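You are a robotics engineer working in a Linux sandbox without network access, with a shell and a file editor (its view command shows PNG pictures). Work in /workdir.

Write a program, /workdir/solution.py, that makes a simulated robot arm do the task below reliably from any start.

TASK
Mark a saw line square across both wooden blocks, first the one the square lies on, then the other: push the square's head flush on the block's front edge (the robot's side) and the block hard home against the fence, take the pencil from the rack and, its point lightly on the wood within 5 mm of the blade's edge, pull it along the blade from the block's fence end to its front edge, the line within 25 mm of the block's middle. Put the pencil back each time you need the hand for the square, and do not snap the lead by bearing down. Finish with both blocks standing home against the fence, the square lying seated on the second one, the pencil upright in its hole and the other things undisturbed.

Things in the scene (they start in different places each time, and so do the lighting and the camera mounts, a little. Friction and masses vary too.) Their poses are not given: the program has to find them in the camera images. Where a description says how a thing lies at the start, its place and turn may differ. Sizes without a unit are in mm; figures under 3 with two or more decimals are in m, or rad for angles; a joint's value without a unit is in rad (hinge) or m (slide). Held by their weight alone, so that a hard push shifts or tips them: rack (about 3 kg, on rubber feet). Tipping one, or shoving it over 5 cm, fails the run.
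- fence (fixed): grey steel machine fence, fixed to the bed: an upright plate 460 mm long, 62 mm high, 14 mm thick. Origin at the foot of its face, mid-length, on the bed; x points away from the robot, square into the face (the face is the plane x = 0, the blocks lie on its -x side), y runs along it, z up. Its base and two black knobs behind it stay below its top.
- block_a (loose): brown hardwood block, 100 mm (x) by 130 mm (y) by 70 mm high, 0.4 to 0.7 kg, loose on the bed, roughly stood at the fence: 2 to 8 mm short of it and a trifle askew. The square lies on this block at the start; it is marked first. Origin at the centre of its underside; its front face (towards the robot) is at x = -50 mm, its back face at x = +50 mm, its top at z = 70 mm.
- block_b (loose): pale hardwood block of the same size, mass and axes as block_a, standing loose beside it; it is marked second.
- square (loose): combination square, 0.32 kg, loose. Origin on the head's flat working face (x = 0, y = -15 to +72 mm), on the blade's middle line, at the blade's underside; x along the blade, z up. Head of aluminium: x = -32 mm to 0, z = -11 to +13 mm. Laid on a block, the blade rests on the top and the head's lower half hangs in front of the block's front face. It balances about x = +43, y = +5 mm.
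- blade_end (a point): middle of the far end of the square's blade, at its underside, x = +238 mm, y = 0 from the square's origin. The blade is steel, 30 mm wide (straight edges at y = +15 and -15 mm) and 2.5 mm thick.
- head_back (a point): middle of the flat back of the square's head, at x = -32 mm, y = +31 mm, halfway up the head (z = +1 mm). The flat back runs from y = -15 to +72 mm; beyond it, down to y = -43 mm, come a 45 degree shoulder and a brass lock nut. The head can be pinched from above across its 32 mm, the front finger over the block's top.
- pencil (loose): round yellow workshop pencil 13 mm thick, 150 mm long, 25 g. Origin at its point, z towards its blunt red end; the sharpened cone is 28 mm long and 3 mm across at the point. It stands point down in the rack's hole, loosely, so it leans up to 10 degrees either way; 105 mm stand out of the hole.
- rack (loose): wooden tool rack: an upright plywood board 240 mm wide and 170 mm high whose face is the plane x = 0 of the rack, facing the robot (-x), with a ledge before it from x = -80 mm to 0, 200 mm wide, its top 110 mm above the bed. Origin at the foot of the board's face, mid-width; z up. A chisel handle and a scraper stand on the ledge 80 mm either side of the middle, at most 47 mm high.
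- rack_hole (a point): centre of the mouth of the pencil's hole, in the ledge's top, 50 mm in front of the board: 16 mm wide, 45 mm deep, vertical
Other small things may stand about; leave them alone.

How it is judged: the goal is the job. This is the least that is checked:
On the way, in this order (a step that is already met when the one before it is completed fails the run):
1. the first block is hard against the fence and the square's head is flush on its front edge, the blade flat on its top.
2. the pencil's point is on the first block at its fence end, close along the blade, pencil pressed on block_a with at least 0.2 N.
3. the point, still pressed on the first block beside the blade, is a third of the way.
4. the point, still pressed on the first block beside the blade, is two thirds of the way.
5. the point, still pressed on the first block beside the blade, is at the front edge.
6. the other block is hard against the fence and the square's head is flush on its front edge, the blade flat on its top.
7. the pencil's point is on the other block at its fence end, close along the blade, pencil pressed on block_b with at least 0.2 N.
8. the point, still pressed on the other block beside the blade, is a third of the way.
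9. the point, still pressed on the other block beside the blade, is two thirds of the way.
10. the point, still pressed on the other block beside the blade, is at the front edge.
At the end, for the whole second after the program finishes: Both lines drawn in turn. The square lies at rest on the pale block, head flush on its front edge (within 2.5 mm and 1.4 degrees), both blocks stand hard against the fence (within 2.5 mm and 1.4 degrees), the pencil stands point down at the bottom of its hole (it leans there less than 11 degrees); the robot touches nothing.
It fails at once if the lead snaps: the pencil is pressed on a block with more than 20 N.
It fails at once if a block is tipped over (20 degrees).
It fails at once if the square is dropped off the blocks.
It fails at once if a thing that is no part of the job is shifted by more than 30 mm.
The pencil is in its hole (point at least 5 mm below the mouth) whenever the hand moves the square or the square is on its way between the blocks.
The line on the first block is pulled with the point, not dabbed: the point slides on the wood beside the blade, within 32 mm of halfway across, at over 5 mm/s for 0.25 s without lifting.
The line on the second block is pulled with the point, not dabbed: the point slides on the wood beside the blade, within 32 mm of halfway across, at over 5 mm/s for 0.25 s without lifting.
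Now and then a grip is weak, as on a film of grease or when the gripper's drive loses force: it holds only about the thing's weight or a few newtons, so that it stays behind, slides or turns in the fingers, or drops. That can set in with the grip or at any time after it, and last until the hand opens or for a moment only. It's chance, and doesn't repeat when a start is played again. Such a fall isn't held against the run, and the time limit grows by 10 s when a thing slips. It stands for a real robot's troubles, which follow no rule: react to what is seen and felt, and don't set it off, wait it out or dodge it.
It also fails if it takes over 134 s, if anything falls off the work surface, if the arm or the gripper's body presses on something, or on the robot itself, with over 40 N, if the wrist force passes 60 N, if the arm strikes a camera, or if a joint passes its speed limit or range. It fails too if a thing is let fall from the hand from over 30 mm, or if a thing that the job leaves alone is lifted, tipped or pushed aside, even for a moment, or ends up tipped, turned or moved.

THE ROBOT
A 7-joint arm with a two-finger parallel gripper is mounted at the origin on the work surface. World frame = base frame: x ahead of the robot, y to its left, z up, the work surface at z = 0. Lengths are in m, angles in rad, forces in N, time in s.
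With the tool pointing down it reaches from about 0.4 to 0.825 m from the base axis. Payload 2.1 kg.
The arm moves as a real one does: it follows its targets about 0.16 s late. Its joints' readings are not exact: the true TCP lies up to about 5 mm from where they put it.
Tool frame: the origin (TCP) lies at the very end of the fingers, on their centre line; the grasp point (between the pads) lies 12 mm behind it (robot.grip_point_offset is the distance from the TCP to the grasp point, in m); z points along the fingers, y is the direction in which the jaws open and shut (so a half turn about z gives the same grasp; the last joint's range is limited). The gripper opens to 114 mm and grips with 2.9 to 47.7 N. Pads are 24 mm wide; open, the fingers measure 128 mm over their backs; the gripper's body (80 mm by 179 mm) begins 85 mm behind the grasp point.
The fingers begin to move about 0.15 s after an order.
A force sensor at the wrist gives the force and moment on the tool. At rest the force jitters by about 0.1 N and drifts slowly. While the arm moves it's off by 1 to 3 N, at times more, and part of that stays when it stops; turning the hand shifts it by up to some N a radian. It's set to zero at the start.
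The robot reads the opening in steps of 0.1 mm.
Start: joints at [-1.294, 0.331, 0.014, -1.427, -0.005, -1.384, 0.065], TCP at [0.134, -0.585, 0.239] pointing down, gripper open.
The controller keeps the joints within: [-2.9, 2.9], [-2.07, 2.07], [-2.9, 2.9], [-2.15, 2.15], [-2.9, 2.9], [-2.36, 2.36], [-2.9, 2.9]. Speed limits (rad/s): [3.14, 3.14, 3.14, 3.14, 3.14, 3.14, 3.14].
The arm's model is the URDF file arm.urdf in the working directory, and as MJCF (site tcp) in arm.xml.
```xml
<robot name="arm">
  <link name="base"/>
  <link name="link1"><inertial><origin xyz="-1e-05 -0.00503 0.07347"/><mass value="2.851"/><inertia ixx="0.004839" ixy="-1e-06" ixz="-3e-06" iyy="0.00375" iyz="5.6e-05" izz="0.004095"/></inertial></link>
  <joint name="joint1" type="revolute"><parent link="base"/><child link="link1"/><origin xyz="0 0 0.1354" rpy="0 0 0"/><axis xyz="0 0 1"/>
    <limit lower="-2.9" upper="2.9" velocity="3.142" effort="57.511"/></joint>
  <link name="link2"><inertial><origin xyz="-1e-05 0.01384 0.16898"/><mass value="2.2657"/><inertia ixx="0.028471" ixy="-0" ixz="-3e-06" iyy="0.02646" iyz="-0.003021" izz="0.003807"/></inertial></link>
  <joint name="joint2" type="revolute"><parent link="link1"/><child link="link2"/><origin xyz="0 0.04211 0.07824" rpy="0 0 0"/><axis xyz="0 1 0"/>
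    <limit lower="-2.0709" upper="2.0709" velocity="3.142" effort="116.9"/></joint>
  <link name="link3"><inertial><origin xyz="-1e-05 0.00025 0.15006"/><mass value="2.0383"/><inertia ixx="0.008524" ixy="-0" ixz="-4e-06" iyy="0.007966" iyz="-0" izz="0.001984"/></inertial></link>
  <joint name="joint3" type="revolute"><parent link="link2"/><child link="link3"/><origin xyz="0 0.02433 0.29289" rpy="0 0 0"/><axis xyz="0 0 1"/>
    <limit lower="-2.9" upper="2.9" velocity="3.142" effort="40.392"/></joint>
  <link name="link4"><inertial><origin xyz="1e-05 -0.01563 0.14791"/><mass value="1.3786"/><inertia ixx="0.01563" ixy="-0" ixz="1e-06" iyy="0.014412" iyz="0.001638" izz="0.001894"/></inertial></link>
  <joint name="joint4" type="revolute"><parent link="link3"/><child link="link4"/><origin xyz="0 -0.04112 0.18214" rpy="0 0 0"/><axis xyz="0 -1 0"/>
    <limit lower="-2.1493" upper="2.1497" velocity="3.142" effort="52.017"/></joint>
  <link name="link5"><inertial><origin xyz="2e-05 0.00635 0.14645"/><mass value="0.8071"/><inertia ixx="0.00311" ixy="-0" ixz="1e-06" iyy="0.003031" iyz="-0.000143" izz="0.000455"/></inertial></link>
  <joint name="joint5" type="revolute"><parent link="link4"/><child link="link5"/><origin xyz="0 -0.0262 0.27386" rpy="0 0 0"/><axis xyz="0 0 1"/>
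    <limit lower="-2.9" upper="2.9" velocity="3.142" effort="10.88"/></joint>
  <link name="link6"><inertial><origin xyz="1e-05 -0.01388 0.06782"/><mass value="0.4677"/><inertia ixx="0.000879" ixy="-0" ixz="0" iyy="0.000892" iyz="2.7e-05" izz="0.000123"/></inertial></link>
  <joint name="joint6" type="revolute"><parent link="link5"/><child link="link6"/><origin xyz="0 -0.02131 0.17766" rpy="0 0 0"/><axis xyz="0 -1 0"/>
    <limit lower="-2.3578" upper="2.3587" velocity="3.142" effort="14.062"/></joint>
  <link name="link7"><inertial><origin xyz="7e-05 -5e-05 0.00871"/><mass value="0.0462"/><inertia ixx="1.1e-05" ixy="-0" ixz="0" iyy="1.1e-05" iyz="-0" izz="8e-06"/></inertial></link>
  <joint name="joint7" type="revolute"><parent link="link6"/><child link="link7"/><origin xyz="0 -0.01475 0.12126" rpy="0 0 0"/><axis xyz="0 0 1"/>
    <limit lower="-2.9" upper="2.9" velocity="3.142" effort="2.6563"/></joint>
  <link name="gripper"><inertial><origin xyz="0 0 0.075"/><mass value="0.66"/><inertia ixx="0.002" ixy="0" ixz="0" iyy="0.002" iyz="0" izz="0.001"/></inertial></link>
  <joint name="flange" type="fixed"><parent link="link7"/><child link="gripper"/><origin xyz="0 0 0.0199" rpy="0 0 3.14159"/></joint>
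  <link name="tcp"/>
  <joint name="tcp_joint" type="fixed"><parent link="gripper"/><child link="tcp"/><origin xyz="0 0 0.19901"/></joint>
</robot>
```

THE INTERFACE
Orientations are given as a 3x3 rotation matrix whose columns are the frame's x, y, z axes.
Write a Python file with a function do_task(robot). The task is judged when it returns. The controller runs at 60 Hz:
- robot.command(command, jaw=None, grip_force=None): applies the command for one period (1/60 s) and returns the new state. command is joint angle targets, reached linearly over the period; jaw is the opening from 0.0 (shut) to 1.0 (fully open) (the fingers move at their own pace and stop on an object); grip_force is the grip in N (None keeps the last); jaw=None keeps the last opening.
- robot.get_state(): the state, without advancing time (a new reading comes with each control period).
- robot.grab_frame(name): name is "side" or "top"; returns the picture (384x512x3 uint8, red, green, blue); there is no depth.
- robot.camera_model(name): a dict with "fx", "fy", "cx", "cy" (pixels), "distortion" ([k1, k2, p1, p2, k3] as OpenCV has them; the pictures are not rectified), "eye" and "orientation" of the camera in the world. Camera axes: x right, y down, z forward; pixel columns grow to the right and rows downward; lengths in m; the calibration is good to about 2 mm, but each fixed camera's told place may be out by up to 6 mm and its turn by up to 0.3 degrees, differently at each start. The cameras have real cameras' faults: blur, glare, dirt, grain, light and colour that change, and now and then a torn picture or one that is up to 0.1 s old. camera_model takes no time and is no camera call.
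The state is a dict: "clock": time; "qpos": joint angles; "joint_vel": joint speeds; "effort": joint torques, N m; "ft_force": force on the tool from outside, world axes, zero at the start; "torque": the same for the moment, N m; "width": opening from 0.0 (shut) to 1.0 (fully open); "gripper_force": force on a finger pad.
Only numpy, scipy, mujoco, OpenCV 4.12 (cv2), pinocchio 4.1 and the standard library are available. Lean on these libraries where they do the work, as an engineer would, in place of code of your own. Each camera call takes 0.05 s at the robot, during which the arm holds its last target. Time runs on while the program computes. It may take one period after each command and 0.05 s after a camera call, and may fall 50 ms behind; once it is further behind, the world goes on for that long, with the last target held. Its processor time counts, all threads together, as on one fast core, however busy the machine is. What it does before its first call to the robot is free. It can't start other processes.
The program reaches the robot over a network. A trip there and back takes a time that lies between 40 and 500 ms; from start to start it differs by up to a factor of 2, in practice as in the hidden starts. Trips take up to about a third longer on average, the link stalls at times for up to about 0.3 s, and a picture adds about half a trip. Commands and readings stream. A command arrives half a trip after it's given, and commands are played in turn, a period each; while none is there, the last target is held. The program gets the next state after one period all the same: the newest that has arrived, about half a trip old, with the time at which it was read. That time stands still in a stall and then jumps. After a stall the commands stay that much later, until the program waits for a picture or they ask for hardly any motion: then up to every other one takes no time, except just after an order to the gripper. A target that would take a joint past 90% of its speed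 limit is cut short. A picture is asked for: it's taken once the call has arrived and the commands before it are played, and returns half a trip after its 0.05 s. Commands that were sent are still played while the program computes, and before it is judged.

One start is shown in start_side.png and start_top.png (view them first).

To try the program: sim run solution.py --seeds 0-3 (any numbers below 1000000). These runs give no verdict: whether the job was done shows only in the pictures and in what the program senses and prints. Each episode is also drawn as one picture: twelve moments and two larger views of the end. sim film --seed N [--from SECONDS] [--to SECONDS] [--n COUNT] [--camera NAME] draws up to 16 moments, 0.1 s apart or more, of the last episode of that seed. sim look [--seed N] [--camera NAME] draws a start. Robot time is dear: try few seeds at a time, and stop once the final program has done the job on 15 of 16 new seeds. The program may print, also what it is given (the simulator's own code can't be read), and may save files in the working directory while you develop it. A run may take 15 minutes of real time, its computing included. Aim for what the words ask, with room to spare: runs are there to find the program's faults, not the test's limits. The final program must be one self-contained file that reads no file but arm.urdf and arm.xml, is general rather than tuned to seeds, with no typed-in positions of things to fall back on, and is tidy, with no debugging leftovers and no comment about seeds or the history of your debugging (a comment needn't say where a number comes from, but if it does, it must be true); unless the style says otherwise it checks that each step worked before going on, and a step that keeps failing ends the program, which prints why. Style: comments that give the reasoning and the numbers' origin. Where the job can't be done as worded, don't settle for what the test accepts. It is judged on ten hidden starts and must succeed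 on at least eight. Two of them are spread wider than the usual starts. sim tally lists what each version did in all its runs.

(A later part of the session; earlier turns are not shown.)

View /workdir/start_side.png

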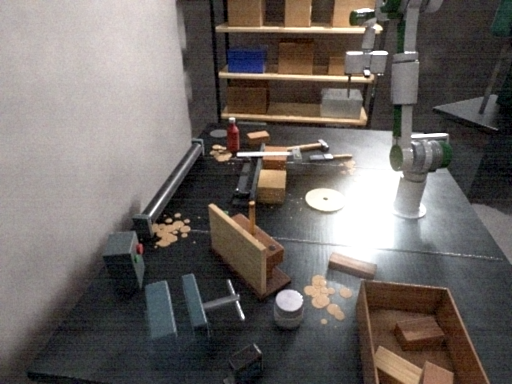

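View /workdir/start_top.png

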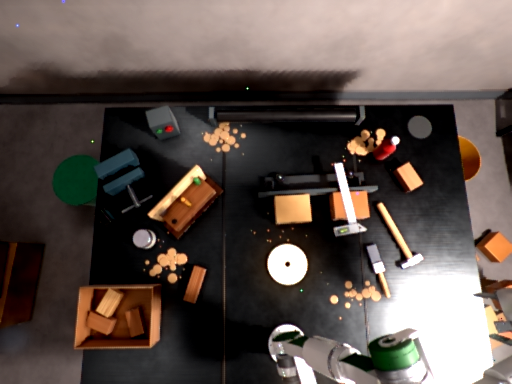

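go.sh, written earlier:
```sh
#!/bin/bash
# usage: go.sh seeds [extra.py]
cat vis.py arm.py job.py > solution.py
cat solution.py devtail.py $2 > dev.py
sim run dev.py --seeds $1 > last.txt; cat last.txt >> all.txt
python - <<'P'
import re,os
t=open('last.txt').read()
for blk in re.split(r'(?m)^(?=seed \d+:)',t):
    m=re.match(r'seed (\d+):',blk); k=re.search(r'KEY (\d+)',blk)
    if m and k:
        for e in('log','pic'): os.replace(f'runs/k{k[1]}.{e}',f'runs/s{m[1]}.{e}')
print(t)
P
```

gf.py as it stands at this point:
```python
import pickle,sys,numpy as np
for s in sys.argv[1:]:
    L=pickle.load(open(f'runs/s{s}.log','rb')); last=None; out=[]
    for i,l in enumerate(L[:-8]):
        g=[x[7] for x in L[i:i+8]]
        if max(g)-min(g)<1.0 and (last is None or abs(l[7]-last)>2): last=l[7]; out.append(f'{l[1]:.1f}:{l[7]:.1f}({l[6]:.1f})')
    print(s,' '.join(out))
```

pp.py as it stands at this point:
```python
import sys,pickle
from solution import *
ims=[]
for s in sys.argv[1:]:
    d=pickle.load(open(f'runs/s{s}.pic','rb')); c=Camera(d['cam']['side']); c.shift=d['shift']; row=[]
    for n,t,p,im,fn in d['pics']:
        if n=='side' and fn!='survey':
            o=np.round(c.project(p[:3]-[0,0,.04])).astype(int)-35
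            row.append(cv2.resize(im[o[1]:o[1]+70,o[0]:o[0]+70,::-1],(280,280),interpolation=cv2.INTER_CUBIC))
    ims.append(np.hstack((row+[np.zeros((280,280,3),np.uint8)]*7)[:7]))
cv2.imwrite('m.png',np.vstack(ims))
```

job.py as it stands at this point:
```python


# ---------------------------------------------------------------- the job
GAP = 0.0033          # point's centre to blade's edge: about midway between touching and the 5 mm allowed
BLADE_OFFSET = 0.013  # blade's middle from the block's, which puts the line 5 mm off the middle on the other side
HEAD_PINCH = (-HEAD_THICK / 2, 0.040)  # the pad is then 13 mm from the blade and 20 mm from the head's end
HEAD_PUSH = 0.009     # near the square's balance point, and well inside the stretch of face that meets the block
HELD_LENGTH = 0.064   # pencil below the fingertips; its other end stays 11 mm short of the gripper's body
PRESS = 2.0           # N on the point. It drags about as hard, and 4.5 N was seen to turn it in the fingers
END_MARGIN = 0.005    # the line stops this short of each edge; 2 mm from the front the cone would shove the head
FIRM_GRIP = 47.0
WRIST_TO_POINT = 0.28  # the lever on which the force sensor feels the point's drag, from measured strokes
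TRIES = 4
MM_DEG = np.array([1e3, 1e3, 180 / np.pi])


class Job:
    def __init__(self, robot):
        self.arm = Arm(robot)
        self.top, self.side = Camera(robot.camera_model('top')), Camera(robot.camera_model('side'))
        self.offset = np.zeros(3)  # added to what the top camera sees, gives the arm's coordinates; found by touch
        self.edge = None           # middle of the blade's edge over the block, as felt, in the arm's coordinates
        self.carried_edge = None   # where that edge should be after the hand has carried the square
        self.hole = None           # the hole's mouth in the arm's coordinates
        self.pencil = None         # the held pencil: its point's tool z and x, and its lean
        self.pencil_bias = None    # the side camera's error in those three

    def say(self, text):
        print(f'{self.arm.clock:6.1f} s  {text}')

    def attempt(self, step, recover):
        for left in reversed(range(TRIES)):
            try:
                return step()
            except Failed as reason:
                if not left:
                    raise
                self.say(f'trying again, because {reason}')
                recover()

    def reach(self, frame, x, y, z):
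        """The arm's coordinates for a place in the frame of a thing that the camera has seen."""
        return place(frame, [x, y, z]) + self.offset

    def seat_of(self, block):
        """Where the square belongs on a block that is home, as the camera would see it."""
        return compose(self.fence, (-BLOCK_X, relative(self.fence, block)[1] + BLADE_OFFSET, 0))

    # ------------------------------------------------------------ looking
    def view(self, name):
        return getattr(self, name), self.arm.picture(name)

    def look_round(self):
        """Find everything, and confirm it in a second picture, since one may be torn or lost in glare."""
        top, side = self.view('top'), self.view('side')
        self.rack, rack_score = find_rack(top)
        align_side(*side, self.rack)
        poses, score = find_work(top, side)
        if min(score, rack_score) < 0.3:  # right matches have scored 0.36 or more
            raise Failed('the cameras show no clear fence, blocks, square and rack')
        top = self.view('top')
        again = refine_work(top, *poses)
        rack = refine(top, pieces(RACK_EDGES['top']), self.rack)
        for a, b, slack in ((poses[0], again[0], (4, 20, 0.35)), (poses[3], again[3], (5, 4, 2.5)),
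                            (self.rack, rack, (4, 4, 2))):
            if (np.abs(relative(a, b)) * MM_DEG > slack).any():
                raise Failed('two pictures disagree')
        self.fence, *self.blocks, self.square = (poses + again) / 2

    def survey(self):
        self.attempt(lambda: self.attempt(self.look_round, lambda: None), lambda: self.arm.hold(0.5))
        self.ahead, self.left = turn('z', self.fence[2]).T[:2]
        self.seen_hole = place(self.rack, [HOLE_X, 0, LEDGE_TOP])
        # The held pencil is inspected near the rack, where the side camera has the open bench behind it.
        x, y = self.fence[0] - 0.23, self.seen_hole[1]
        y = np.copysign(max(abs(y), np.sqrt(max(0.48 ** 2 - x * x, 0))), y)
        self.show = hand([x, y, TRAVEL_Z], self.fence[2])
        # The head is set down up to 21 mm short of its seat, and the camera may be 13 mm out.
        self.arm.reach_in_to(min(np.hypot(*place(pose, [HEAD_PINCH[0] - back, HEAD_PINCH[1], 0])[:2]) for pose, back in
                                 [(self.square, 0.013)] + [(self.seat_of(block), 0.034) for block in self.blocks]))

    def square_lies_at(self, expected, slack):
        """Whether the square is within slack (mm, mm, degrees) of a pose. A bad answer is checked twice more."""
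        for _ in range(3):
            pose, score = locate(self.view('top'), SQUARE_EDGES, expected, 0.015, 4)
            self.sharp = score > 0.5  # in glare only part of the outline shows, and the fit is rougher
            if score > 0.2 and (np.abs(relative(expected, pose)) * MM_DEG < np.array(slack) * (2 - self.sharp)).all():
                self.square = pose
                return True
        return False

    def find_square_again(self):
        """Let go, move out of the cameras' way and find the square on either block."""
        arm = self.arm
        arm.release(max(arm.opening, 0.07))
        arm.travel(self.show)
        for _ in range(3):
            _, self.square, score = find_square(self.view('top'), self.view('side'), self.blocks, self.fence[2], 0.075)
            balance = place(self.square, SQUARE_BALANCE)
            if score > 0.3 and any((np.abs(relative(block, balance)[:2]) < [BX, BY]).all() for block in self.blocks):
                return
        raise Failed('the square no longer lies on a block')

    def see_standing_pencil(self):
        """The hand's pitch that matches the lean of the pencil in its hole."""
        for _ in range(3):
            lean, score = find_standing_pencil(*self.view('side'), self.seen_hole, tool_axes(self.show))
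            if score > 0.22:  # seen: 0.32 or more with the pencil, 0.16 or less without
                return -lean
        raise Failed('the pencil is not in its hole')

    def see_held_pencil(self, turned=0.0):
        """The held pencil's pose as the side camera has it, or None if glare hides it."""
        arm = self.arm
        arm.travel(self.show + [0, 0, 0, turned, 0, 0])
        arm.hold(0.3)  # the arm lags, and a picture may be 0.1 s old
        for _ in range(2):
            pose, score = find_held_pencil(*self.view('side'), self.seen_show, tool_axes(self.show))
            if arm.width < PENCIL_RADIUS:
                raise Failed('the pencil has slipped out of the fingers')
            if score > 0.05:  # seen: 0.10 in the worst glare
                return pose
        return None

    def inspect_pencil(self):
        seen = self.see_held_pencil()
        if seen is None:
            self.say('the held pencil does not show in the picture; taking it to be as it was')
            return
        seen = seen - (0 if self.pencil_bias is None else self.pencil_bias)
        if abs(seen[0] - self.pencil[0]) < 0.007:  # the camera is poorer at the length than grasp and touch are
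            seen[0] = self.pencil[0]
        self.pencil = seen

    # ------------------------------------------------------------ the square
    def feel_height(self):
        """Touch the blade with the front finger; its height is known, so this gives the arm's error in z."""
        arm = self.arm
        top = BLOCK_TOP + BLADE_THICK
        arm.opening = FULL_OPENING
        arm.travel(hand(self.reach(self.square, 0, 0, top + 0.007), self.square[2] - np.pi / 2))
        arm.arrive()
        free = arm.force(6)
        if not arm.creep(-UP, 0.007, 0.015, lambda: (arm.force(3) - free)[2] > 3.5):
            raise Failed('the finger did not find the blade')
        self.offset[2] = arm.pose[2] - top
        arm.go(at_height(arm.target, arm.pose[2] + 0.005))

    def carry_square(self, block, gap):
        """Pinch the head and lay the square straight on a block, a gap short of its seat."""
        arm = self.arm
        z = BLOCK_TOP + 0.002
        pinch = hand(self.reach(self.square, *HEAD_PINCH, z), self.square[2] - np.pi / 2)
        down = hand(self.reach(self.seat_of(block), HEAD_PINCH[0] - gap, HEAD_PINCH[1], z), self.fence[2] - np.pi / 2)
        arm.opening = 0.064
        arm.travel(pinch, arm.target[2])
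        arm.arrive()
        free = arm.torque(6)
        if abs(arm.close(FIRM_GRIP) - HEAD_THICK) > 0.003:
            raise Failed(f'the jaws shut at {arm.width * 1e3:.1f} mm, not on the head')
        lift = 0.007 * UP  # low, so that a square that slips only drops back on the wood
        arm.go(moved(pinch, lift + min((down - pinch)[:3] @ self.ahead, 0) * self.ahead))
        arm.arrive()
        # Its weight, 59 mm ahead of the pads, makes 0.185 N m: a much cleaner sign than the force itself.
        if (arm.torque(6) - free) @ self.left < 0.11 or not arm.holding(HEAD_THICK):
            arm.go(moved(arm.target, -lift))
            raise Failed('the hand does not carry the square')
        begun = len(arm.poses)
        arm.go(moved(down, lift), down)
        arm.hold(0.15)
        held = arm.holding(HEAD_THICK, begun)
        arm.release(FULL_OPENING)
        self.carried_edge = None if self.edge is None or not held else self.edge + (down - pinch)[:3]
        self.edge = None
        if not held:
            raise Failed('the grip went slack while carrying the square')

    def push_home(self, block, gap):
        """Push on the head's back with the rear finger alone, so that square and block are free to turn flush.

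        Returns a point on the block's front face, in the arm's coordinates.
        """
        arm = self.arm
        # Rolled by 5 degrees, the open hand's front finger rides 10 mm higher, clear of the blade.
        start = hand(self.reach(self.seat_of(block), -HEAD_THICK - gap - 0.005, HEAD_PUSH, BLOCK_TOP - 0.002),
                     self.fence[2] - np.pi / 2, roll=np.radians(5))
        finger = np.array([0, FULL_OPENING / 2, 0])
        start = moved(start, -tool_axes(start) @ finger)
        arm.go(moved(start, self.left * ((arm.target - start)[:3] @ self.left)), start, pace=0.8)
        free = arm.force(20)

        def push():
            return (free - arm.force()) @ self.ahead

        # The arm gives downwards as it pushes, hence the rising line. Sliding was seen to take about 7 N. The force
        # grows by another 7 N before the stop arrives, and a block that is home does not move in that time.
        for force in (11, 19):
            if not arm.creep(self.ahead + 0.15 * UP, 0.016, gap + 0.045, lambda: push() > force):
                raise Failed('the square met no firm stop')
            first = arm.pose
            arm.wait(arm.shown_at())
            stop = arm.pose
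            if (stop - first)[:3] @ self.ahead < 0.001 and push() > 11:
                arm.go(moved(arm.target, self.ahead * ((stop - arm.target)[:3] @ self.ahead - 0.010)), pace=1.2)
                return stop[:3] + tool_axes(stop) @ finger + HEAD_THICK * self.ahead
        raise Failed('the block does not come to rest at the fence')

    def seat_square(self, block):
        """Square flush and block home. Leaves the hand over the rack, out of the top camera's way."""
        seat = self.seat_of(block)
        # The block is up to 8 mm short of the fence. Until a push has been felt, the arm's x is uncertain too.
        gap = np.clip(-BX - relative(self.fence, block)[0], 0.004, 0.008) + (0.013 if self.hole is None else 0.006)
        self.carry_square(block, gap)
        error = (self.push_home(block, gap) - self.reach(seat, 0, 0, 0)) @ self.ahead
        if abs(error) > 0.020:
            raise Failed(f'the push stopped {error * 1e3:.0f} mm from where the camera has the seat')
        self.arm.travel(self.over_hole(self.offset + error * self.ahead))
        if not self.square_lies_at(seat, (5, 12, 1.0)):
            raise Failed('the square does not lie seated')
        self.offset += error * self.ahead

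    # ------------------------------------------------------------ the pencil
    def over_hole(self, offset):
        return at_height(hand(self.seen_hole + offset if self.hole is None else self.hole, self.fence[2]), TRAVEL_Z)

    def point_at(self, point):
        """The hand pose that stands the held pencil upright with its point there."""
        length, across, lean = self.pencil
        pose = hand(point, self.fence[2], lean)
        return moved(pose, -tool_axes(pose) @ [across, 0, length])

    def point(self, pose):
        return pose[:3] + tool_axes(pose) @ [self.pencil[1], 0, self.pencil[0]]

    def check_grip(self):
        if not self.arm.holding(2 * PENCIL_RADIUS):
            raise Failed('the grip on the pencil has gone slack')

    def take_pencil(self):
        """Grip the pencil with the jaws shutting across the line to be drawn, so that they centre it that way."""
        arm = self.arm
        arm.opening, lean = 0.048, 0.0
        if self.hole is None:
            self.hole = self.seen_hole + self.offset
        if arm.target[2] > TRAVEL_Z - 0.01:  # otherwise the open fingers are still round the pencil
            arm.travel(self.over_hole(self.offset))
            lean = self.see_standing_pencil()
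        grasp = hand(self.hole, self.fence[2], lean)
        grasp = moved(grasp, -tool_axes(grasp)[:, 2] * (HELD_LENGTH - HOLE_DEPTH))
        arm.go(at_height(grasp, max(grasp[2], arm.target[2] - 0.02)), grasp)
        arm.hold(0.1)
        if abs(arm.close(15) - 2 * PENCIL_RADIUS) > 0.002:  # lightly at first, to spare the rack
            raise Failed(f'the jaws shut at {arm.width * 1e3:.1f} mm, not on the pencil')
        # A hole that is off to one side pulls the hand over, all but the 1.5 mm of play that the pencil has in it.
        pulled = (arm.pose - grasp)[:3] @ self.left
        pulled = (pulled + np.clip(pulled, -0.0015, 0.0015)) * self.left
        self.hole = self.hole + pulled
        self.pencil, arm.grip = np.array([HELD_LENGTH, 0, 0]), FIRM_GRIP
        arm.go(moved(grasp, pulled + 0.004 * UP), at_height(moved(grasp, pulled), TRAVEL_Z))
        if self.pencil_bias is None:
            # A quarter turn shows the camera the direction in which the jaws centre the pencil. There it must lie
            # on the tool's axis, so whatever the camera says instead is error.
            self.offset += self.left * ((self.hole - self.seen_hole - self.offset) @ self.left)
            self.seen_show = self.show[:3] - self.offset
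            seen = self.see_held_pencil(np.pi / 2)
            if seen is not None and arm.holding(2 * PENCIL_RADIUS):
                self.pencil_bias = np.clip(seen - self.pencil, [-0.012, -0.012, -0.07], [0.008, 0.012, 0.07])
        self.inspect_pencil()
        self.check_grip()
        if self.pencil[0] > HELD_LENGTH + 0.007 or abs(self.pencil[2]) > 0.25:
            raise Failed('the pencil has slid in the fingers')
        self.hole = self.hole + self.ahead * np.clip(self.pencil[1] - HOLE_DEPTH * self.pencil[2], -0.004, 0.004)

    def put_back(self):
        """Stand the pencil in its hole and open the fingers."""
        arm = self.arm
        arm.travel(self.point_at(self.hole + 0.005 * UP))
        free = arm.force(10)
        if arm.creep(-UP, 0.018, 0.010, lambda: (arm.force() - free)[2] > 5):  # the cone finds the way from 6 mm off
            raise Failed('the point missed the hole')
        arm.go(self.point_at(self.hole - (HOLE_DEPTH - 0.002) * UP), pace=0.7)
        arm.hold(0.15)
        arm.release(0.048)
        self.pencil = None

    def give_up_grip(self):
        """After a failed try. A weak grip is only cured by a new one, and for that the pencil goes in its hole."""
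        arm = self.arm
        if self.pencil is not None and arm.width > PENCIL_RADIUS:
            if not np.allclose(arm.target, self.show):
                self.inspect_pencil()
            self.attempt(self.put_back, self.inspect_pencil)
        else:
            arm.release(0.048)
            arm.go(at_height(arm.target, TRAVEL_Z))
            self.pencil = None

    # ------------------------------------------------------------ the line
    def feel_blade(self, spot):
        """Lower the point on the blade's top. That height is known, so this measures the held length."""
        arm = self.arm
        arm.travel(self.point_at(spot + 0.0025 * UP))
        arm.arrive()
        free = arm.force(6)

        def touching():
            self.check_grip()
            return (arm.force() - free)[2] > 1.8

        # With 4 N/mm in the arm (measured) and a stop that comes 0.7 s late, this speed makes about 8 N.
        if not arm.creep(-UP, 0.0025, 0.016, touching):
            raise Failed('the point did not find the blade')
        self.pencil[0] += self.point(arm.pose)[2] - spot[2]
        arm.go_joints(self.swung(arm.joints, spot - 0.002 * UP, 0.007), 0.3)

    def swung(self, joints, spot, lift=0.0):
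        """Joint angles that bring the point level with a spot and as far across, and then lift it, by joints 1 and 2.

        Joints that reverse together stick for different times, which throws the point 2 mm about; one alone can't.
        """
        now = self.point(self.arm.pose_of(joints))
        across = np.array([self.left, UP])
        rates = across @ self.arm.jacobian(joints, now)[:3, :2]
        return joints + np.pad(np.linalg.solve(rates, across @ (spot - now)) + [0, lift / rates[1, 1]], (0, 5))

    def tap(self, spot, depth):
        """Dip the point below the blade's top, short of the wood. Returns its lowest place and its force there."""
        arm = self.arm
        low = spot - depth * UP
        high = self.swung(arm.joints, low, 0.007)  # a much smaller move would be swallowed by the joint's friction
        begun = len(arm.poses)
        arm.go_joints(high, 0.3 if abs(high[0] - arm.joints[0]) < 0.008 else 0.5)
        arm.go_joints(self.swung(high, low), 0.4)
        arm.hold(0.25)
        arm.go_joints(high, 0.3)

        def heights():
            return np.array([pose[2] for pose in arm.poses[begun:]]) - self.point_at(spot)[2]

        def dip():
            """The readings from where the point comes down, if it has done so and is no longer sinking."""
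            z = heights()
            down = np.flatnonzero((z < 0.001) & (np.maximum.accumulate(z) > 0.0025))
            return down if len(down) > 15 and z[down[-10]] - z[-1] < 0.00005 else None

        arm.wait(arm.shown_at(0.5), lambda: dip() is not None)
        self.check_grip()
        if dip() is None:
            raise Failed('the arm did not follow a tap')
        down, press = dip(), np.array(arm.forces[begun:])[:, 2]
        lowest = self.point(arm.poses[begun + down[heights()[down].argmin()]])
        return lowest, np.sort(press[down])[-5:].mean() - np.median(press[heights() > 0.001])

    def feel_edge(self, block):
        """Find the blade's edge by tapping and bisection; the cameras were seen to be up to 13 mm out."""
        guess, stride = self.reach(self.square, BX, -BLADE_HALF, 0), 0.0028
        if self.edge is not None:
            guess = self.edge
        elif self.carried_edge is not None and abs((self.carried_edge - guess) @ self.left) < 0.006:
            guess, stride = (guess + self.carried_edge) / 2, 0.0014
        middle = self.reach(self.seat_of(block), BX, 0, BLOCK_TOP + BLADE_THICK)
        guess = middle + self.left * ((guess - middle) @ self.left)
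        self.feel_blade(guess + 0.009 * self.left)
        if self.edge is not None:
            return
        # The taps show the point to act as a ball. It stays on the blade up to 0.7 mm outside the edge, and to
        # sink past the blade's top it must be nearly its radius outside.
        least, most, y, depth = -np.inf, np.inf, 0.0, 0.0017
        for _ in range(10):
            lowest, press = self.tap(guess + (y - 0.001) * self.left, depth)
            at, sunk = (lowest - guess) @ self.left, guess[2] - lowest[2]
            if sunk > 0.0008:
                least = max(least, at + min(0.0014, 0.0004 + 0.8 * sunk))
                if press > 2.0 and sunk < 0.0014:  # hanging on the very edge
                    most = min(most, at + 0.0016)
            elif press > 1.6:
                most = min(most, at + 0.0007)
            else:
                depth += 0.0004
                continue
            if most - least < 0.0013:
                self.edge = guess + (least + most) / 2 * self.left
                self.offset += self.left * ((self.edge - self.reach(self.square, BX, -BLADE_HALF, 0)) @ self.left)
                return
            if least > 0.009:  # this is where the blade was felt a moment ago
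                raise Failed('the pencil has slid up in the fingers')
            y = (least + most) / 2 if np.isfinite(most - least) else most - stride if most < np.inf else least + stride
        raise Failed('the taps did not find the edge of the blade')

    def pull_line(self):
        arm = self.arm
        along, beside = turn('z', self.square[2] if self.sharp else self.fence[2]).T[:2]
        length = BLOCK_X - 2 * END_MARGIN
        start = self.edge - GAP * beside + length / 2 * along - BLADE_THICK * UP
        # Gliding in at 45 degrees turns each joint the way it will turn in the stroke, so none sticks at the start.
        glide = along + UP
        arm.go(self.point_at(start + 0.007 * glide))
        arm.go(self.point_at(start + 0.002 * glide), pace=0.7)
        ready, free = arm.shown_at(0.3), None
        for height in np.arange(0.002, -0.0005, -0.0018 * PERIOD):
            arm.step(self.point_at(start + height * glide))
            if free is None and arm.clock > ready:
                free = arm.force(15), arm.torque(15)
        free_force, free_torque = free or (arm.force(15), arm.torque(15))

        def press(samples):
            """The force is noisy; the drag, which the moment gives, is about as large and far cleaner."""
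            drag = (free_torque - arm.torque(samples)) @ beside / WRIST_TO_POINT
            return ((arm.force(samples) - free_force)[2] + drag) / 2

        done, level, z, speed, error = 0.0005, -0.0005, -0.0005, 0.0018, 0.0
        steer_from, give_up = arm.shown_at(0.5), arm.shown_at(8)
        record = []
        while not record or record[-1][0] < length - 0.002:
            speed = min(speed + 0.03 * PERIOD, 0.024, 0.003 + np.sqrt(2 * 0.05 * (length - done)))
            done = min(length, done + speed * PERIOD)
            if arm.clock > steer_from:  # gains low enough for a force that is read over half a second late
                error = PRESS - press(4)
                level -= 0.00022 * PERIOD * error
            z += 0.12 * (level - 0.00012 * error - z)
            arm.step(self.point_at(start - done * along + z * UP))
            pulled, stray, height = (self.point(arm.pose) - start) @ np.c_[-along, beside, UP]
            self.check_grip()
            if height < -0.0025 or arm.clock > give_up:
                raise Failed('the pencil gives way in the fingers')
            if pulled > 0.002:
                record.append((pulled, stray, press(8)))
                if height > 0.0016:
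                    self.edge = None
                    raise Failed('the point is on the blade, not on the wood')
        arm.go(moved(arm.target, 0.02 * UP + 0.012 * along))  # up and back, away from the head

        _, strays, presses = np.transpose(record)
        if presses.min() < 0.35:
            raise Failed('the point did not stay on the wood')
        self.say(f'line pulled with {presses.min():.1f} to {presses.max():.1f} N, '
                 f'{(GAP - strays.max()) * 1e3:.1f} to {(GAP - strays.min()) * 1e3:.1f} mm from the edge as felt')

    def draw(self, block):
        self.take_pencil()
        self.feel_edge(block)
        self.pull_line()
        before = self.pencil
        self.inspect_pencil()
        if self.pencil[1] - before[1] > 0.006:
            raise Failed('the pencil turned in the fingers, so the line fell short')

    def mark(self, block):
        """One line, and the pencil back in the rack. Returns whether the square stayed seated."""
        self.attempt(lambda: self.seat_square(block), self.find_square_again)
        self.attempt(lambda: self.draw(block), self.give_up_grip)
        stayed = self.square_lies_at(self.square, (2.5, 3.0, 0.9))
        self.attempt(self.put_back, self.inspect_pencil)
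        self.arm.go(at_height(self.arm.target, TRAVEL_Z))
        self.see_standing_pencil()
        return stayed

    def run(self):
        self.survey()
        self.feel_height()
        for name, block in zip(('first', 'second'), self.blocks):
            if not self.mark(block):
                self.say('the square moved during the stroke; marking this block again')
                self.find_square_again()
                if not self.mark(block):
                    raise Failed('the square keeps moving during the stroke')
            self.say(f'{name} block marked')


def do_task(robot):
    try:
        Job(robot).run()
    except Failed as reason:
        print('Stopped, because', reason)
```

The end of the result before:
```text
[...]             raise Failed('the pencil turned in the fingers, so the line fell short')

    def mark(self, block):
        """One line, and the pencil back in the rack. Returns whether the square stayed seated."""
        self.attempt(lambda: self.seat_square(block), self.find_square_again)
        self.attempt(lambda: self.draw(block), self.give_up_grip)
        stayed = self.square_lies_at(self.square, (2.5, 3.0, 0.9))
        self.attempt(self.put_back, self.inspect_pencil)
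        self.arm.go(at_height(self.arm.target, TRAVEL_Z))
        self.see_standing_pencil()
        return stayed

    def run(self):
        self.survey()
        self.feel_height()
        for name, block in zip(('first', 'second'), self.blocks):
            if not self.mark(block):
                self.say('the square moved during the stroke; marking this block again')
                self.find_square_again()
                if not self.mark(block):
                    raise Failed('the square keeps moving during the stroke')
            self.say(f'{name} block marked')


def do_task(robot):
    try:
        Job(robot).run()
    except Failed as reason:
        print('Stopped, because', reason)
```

```bash
cd /workdir && cat last.txt; cat pl2.py; sim tally
```

```text
seed 11: ran (138.51 s, 1.02 s of it while the program computed)
  peaks (forces smoothed over 0.04 s; joint_speed as a share of its limit): {'wrist_N': 20.55, 'joint_speed': 0.78}
  printed:
      19.1 s     . square [-0.06, -4.21, -0.01] 0.37
      19.6 s     . standing -0.4 0.46
      24.7 s     . held [55.0, 2.9, -2.4] 0.06
      26.8 s     . held [53.0, 3.2, 0.6] 0.07
      32.9 s     . tap cmd-lowest y,z [0.58, 1.58] y 202.69 F 0.5
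      34.3 s     . tap cmd-lowest y,z [-1.34, 0.39] y 207.23 F 5.4
      35.8 s     . tap cmd-lowest y,z [-0.17, 0.53] y 205.19 F 6.1
      37.1 s     . tap cmd-lowest y,z [-0.2, 0.69] y 204.19 F 5.9
      37.1 s     . edge 204.49 L 63.4 offset [11.1, 1.0, 3.3] trip 0.27 q3 -0.58
      44.5 s  line pulled with 1.4 to 3.4 N, 2.3 to 4.7 mm from the edge as felt
      50.7 s  PROBE side (True, [38.04, -1.9, -1.59])
      53.1 s     . held [52.0, 3.1, -0.1] 0.06
      53.6 s     . square [-0.15, -0.48, 0.06] 0.50
      58.5 s     . standing -6.5 0.39
      58.5 s  first block marked
      70.9 s     . square [-1.9, 2.93, -0.21] 0.28
      71.4 s     . standing -6.7 0.49
      75.9 s     . held [56.0, 9.7, 2.2] 0.07
      75.9 s  trying again, because the grip on the pencil has gone slack
      83.3 s     . held [54.9, 5.1, -3.0] 0.05
      86.8 s  trying again, because the grip on the pencil has gone slack
      89.4 s     . held [58.0, 7.3, -1.4] 0.07
      96.8 s     . held [50.0, 3.2, -0.5] 0.05
      97.3 s     . held [52.0, 3.7, -0.4] 0.05
     104.1 s     . tap cmd-lowest y,z [-0.08, 0.65] y -8.54 F 5.3
     105.5 s     . tap cmd-lowest y,z [-0.15, 1.51] y -10.09 F 0.3
     105.5 s     . edge -8.27 L 62.0 offset [10.7, -0.7, 3.3] trip 0.28 q3 -0.58
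     112.9 s  line pulled with 0.8 to 4.3 N, 3.2 to 3.5 mm from the edge as felt
     119.2 s  PROBE side (True, [-30.14, -1.51, -1.71])
     128.4 s  PROBE head (True, [-49.47, -3.3, -1.55])
     130.9 s     . held [51.0, 2.9, -2.2] 0.05
     131.4 s     . square [1.42, -0.26, 0.15] 0.35
    KEY 3047537
     136.7 s     . standing -3.8 0.49
     136.7 s  second block marked
    KEY 3047537
seed 118: ran (122.02 s, 0.48 s of it while the program computed)
  peaks (forces smoothed over 0.04 s; joint_speed as a share of its limit): {'wrist_N': 21.45, 'joint_speed': 0.66}
  printed:
      18.9 s     . square [-0.54, -2.45, 0.01] 0.37
      19.5 s     . standing 0.2 0.52
      24.8 s     . held [62.0, 4.0, 0.5] 0.20
      27.1 s     . held [64.0, 2.8, 0.1] 0.23
      33.8 s     . tap cmd-lowest y,z [0.51, 0.46] y -209.21 F 5.6
      35.4 s     . tap cmd-lowest y,z [0.77, 1.18] y -213.08 F 0.6
      36.9 s     . tap cmd-lowest y,z [0.12, 0.6] y -211.24 F 5.5
      36.9 s     . edge -211.14 L 63.4 offset [5.6, -3.4, 3.2] trip 0.34 q3 0.02
      44.3 s  line pulled with 1.4 to 3.5 N, 2.6 to 3.5 mm from the edge as felt
      50.5 s  PROBE side (True, [-29.97, -1.67, -1.57])
      53.4 s     . held [62.0, 2.9, 0.5] 0.26
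      53.9 s     . square [0.03, 0.21, -0.05] 0.35
      59.2 s     . standing -1.6 0.52
      59.2 s  first block marked
      72.6 s     . square [-0.67, -1.43, -0.17] 0.49
      73.2 s     . standing -1.6 0.49
      78.0 s     . held [65.0, 2.9, -0.8] 0.23
      84.6 s     . tap cmd-lowest y,z [0.82, 1.75] y -39.14 F 0.3
      86.2 s     . tap cmd-lowest y,z [0.23, 0.42] y -37.57 F 4.5
      86.2 s     . edge -37.31 L 63.2 offset [5.6, -2.7, 3.2] trip 0.34 q3 0.02
      93.8 s  line pulled with 0.9 to 4.0 N, 2.7 to 3.5 mm from the edge as felt
     100.3 s  PROBE side (True, [38.04, -1.64, -1.74])
     111.8 s  PROBE head (True, [-50.71, -3.45, -1.48])
     114.5 s     . held [61.0, 4.5, 1.0] 0.21
     115.1 s     . square [0.04, 0.26, -0.09] 0.51
     120.4 s     . standing -3.4 0.50
     120.4 s  second block marked
    KEY 3129698
seed 6: ran (120.17 s, 0.51 s of it while the program computed)
  peaks (forces smoothed over 0.04 s; joint_speed as a share of its limit): {'wrist_N': 21.3, 'joint_speed': 0.7}
  printed:
      18.0 s     . square [-0.7, -2.05, 0.1] 0.83
      18.4 s     . standing 1.4 0.63
      23.6 s     . held [61.0, 2.1, -0.3] 0.52
      25.8 s     . held [61.9, -1.3, -3.4] 0.55
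      31.9 s     . tap cmd-lowest y,z [0.93, 0.42] y 114.64 F 5.5
      33.3 s     . tap cmd-lowest y,z [0.08, 1.35] y 111.46 F -0.0
      34.8 s     . tap cmd-lowest y,z [0.84, 1.43] y 112.26 F 0.6
      36.2 s     . tap cmd-lowest y,z [-0.15, 0.61] y 113.65 F 5.5
      36.2 s     . edge 114.00 L 63.6 offset [5.6, 1.7, 3.1] trip 0.28 q3 0.02
      43.6 s  line pulled with 1.9 to 3.3 N, 2.3 to 4.4 mm from the edge as felt
      50.2 s  PROBE side (True, [-29.93, -1.29, -1.6])
      52.6 s     . held [61.0, 1.3, -0.6] 0.55
      53.1 s     . square [0.08, -0.1, 0.03] 0.84
      57.9 s     . standing -2.9 0.60
      57.9 s  first block marked
      70.4 s     . square [-0.3, 3.92, -0.17] 0.68
      70.9 s     . standing -2.8 0.60
      75.2 s     . held [61.9, -1.1, -3.1] 0.56
      81.5 s     . tap cmd-lowest y,z [1.07, 1.74] y -109.15 F 0.3
      83.0 s     . tap cmd-lowest y,z [0.67, 1.19] y -108.02 F 0.9
      84.4 s     . tap cmd-lowest y,z [0.14, 0.44] y -106.41 F 5.2
      84.4 s     . edge -106.19 L 63.6 offset [4.2, 0.9, 3.1] trip 0.29 q3 0.02
      91.8 s  line pulled with 1.4 to 3.5 N, 2.8 to 3.4 mm from the edge as felt
      97.5 s  PROBE side (True, [37.99, -2.25, -1.59])
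     110.5 s  PROBE head (np.False_, [-52.18, -3.44, -1.56])
     113.1 s     . held [62.0, 1.7, -2.3] 0.60
     113.7 s     . square [-0.06, 0.41, -0.04] 0.63
     118.5 s     . standing -2.8 0.54
     118.5 s  second block marked
    KEY 3349120
seed 6 drawn, picture: /workdir/pics/film_41_6.png
seed 11 drawn, picture: /workdir/pics/film_41_11.png
seed 118 drawn, picture: /workdir/pics/film_41_118.png
3 run
from pl import *
L=pickle.load(open(sys.argv[1],'rb')); a,b=float(sys.argv[2]),float(sys.argv[3]); L=[l for l in L if a<=l[1]<=b]
c=lambda i:np.array([l[i] for l in L]); m=lambda x:x-x[0]
plot([('pm',m(c(3))*1e3),('cmd',(c(2)-c(3)[0])*1e3),('yaw,pitch',m(c(11)[:,3:])*57.3),('F',m(c(4))),('Tz',m(c(5)[:,2])),('Txy',m(c(5)[:,:2])),('w,gf',np.c_[c(6),c(7)])],[l[0] for l in L],c(1),sys.argv[4],W=1400,H=180)
version 1, cap.py: 2 runs, on seeds 0-1; peak wrist force 0 N, highest fall 0 mm, largest shift of a thing to be left alone 0 mm
version 2, cap.py: 18 runs, on seeds 2-19; peak wrist force 0 N, highest fall 0 mm, largest shift of a thing to be left alone 0 mm
version 3, e1.py: 1 runs, on seeds 0; peak wrist force 38 N, highest fall 0 mm, largest shift of a thing to be left alone 0 mm
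version 4, dev.py: 1 runs, on seeds 0; peak wrist force 24 N, highest fall 0 mm, largest shift of a thing to be left alone 0 mm
version 5, dev.py: 2 runs, on seeds 0-1; peak wrist force 22 N, highest fall 0 mm, largest shift of a thing to be left alone 0 mm
version 6, dev.py: 2 runs, on seeds 0-1; peak wrist force 20 N, highest fall 0 mm, largest shift of a thing to be left alone 0 mm
version 7, dev.py: 4 runs, on seeds 2-5; peak wrist force 30 N, highest fall 0 mm, largest shift of a thing to be left alone 0 mm
version 8, dev.py: 4 runs, on seeds 5-8; peak wrist force 23 N, highest fall 1 mm, largest shift of a thing to be left alone 0 mm
version 9, cap.py: 4 runs, on seeds 11,118-119,126; peak wrist force 0 N, highest fall 0 mm, largest shift of a thing to be left alone 0 mm
version 10, dev.py: 3 runs, on seeds 6,11,118; peak wrist force 21 N, highest fall 0 mm, largest shift of a thing to be left alone 0 mm
The program as it stands hasn't run.
```

```bash
cd /workdir && cat > st.py <<'E'
from pl import *
import pickle
rows=[]
for s in sys.argv[1].split(','):
    L=pickle.load(open(f'runs/s{s}.log','rb')); J=pickle.load(open(f'runs/s{s}.pic','rb'))['job']
    ahead,left=J['ahead'],J['left']
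    idx=[i for i,l in enumerate(L) if l[0]=='pull_line']
    for seg in np.split(np.array(idx),np.flatnonzero(np.diff(idx)>1)+1):
        rows.append((s,[L[i] for i in range(seg[0],min(seg[-1]+20,len(L)))],ahead,left))
W,H=900,170
im=np.full((H*len(rows),W*2,3),255,np.uint8)
for r,(s,S,a,l) in enumerate(rows):
    p=np.array([x[3] for x in S]); c=np.array([x[2] for x in S]); F=np.array([x[4] for x in S]); T=np.array([x[5] for x in S])
    n=len(S); k=90; X=(np.arange(n)*W/520).astype(int)
    def ln(v,sc,col,off=0,mid=H//2): cv2.polylines(im,[np.c_[X+off,(r*H+mid-np.clip(v*sc,-H//2,H//2+60)).astype(int)].astype(np.int32)],False,col,1)
    for g in(-2,-1,0,1,2): ln(np.full(n,g),30,(220,220,220))
    for g in range(6): ln(np.full(n,g),25,(220,220,220),W,H-15)
    ln((p-c[k])@l*1e3,30,(0,150,0)); ln((c-c[k])@l*1e3,30,(150,220,150)); ln((p-c[k])@a*1e3+45,1.6,(0,0,255)); ln((p[:,2]-p[200,2])*1e3,30,(255,0,0)); ln((c[:,2]-p[200,2])*1e3,30,(255,180,150))
    ln(np.convolve(F[:,2]-F[70:85,2].mean(),np.ones(5)/5,'same'),25,(255,0,0),W,H-15); ln((T[70:85].mean(0)-T)@l/0.28,25,(0,150,0),W,H-15)
    cv2.putText(im,s,(5,r*H+20),0,0.6,(0,0,0),1)
cv2.imwrite('m.png',im)
E
head -5 pl.py; python st.py 11,118,6
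```

View /workdir/m.png

```text
import pickle,numpy as np,cv2,sys
def plot(series,tags,t,fn='p.png',W=1900,H=210):
    ims=[]
    for name,Y in series:
        Y=np.array(Y).reshape(len(t),-1); im=np.full((H,W,3),255,np.uint8); lo,hi=Y.min(),Y.max()+1e-9
```

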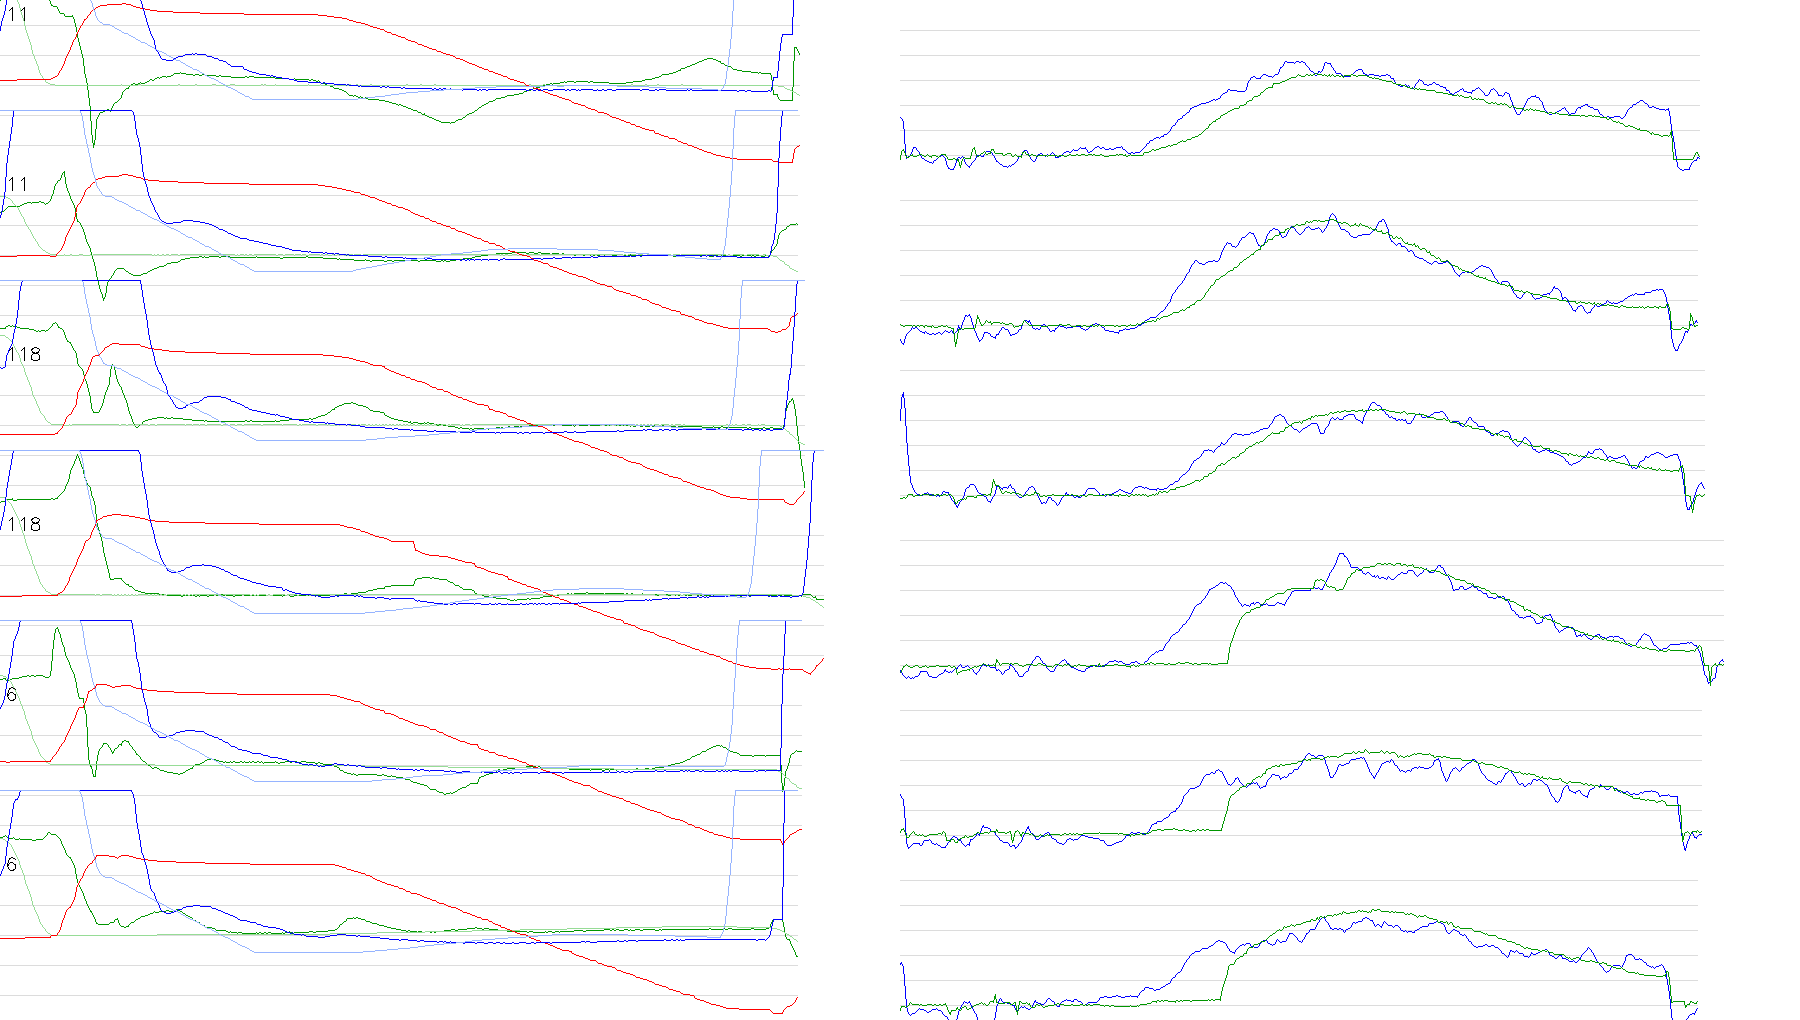

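```bash
cd /workdir && python - <<'E'
s=open('job.py').read()
s=s.replace("PRESS = 2.0           # N","PRESS = 2.3           # N")
s=s.replace("np.arange(0.002, -0.0005, -0.0018 * PERIOD)","np.arange(0.002, -0.0003, -0.0018 * PERIOD)")
s=s.replace("done, level, z, speed, error = 0.0005, -0.0005, -0.0005, 0.0018, 0.0","done, level, z, speed, error = 0.0003, -0.0003, -0.0003, 0.0018, 0.0")
s=s.replace("""            speed = min(speed + 0.03 * PERIOD, 0.024, 0.003 + np.sqrt(2 * 0.05 * (length - done)))
""","""            # Gentle ramps: the point was seen to stray sideways only while the speed changes.
            speed = min(speed + 0.018 * PERIOD, 0.023, 0.003 + np.sqrt(2 * 0.025 * (length - done)))
""")
s=s.replace("level -= 0.00022 *","level -= 0.00014 *")
s=s.replace("arm.shown_at(8)","arm.shown_at(9)")
s=s.replace("if score > 0.05:  # seen: 0.10 in the worst glare","if score > 0.035:  # seen: 0.05 in the worst glare")
open('job.py','w').write(s)
E
./go.sh 200-203
```

```text
seed 200: ran (94.71 s, 0.61 s of it while the program computed)
  peaks (forces smoothed over 0.04 s; joint_speed as a share of its limit): {'wrist_N': 18.78, 'joint_speed': 0.72}
  printed:
      18.1 s     . square [-0.81, -0.47, 0.1] 0.90
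      18.5 s     . standing -0.5 0.55
      23.6 s     . held [59.0, 1.0, -0.4] 0.48
      25.9 s     . held [59.0, 0.7, 0.9] 0.49
      32.0 s     . tap cmd-lowest y,z [1.22, 1.48] y 189.20 F 0.8
      33.5 s     . tap cmd-lowest y,z [-0.64, 0.15] y 193.04 F 3.9
      35.0 s     . tap cmd-lowest y,z [1.14, 1.41] y 190.02 F 1.9
      36.4 s     . tap cmd-lowest y,z [0.12, 0.59] y 191.45 F 5.6
      36.4 s     . edge 191.79 L 63.5 offset [8.4, 3.8, 3.3] trip 0.26 q3 0.02
      44.3 s  line pulled with 1.8 to 3.6 N, 3.2 to 4.7 mm from the edge as felt
      46.6 s     . held [58.0, 1.5, 0.7] 0.52
      47.1 s     . square [0.04, 0.08, -0.06] 0.89
      52.1 s     . standing -5.4 0.58
      52.1 s  first block marked
      64.9 s     . square [-0.81, 1.41, -0.18] 0.83
      65.3 s     . standing -5.3 0.57
      69.8 s     . held [59.0, 2.6, 0.7] 0.52
      76.0 s     . tap cmd-lowest y,z [1.14, 1.53] y -24.08 F 0.4
      77.4 s     . tap cmd-lowest y,z [0.05, 0.3] y -22.33 F 4.0
      77.4 s     . edge -22.15 L 63.5 offset [7.9, 3.0, 3.3] trip 0.27 q3 0.02
      85.1 s  line pulled with 1.9 to 3.5 N, 2.8 to 3.8 mm from the edge as felt
      87.6 s     . held [60.0, 4.0, 1.9] 0.54
      88.1 s     . square [-0.0, 0.02, -0.01] 0.82
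      93.1 s     . standing -3.5 0.59
      93.1 s  second block marked
    KEY 3254937
seed 201: ran (96.62 s, 0.56 s of it while the program computed)
  peaks (forces smoothed over 0.04 s; joint_speed as a share of its limit): {'wrist_N': 26.62, 'joint_speed': 0.72}
  printed:
      19.2 s     . square [0.47, -1.44, 0.23] 0.83
      19.8 s     . standing 0.1 0.57
      25.2 s     . held [58.0, 2.9, -0.7] 0.40
      27.5 s     . held [62.0, 0.8, -1.0] 0.44
      33.7 s     . tap cmd-lowest y,z [1.82, 1.51] y 64.32 F 0.9
      35.2 s     . tap cmd-lowest y,z [0.12, 0.29] y 67.40 F 4.9
      36.8 s     . tap cmd-lowest y,z [-0.2, 0.49] y 66.12 F 6.2
      36.8 s     . edge 66.27 L 63.6 offset [4.4, -2.4, 3.1] trip 0.34 q3 0.02
      44.5 s  line pulled with 1.9 to 3.2 N, 3.1 to 3.7 mm from the edge as felt
      47.1 s     . held [61.0, 1.1, -0.7] 0.44
      47.7 s     . square [-0.01, -0.08, 0.02] 0.84
      52.7 s     . standing -1.8 0.58
      52.7 s  first block marked
      65.7 s     . square [0.76, 3.67, 0.11] 0.59
      66.2 s     . standing -1.5 0.58
      70.8 s     . held [62.0, 2.3, -0.9] 0.41
      77.2 s     . tap cmd-lowest y,z [1.08, 1.48] y -129.10 F 0.8
      78.8 s     . tap cmd-lowest y,z [0.19, 0.39] y -127.49 F 4.3
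      78.8 s     . edge -127.25 L 63.7 offset [4.2, -4.3, 3.1] trip 0.36 q3 0.02
      86.5 s  line pulled with 1.5 to 3.2 N, 3.1 to 3.5 mm from the edge as felt
      89.3 s     . held [59.0, 3.8, -0.7] 0.43
      89.9 s     . square [-0.29, 0.29, -0.09] 0.60
      95.0 s     . standing -4.4 0.56
      95.0 s  second block marked
    KEY 3181292
seed 202: ran (92.48 s, 0.62 s of it while the program computed)
  peaks (forces smoothed over 0.04 s; joint_speed as a share of its limit): {'wrist_N': 18.68, 'joint_speed': 0.66}
  printed:
      17.8 s     . square [-0.05, 0.19, 0.13] 0.86
      18.2 s     . standing 0.1 0.48
      23.5 s     . held [61.0, 0.2, -0.4] 0.30
      25.7 s     . held [59.0, 0.8, -1.7] 0.29
      31.9 s     . tap cmd-lowest y,z [0.88, 1.74] y -144.94 F 0.4
      33.4 s     . tap cmd-lowest y,z [-0.48, 0.27] y -141.26 F 4.2
      34.9 s     . tap cmd-lowest y,z [1.17, 1.08] y -144.22 F 2.8
      34.9 s     . edge -142.79 L 63.7 offset [1.6, -0.0, 3.3] trip 0.29 q3 0.02
      42.6 s  line pulled with 1.4 to 3.1 N, 2.6 to 3.4 mm from the edge as felt
      45.2 s     . held [58.0, 1.5, -0.8] 0.28
      45.7 s     . square [-0.05, 0.05, -0.04] 0.86
      50.5 s     . standing -1.7 0.50
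      50.5 s  first block marked
      63.0 s     . square [-0.14, -1.17, 0.24] 0.81
      63.5 s     . standing -1.7 0.51
      67.8 s     . held [61.0, -1.0, -1.3] 0.24
      73.8 s     . tap cmd-lowest y,z [0.65, 1.56] y 50.72 F 0.1
      75.3 s     . tap cmd-lowest y,z [0.3, 0.62] y 52.22 F 2.5
      75.3 s     . edge 52.52 L 63.7 offset [2.4, 0.7, 3.3] trip 0.29 q3 0.02
      83.0 s  line pulled with 1.4 to 3.0 N, 3.1 to 3.4 mm from the edge as felt
      85.5 s     . held [60.0, 0.6, -0.2] 0.26
      86.0 s     . square [-0.15, -0.01, 0.01] 0.81
      90.8 s     . standing -2.5 0.49
      90.8 s  second block marked
    KEY 3169546
seed 203: ran (109.35 s, 0.81 s of it while the program computed)
  peaks (forces smoothed over 0.04 s; joint_speed as a share of its limit): {'wrist_N': 24.98, 'joint_speed': 0.69}
  printed:
      19.9 s     . square [-0.1, -3.74, 0.35] 0.88
      20.6 s     . standing -0.1 0.51
      26.1 s     . held [63.0, 1.9, 0.2] 0.31
      28.5 s     . held [63.0, -0.1, -1.6] 0.32
      35.0 s     . tap cmd-lowest y,z [0.27, 1.67] y 152.59 F 0.2
      36.6 s     . tap cmd-lowest y,z [-0.08, 0.29] y 155.86 F 4.1
      38.1 s     . tap cmd-lowest y,z [0.38, 1.27] y 153.89 F 0.4
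      38.1 s     . edge 155.93 L 63.6 offset [5.6, -7.2, 3.3] trip 0.42 q3 0.02
      46.1 s  line pulled with 1.4 to 3.1 N, 3.3 to 4.4 mm from the edge as felt
      48.8 s     . held [62.0, 1.4, -0.3] 0.30
      49.5 s     . square [-0.05, 0.03, -0.0] 0.88
      54.7 s     . standing -4.2 0.46
      54.7 s  first block marked
      59.8 s  trying again, because the hand does not carry the square
      77.0 s     . square [-0.83, 2.15, 0.08] 0.79
      77.6 s     . standing -4.3 0.46
      82.5 s     . held [62.0, 3.2, -0.1] 0.33
      89.2 s     . tap cmd-lowest y,z [1.52, 1.48] y -50.66 F 0.9
      90.8 s     . tap cmd-lowest y,z [0.12, 0.3] y -48.98 F 3.8
      90.8 s     . edge -48.77 L 63.5 offset [4.6, -9.0, 3.3] trip 0.42 q3 0.02
      98.6 s  line pulled with 1.5 to 3.3 N, 2.4 to 3.5 mm from the edge as felt
     101.5 s     . held [62.0, 3.9, 0.2] 0.35
     102.2 s     . square [-0.04, -0.18, 0.04] 0.79
     107.6 s     . standing -0.6 0.51
     107.6 s  second block marked
    KEY 3369809
seed 200 drawn, picture: /workdir/pics/film_45_200.png
seed 201 drawn, picture: /workdir/pics/film_45_201.png
seed 202 drawn, picture: /workdir/pics/film_45_202.png
seed 203 drawn, picture: /workdir/pics/film_45_203.png
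4 run
```

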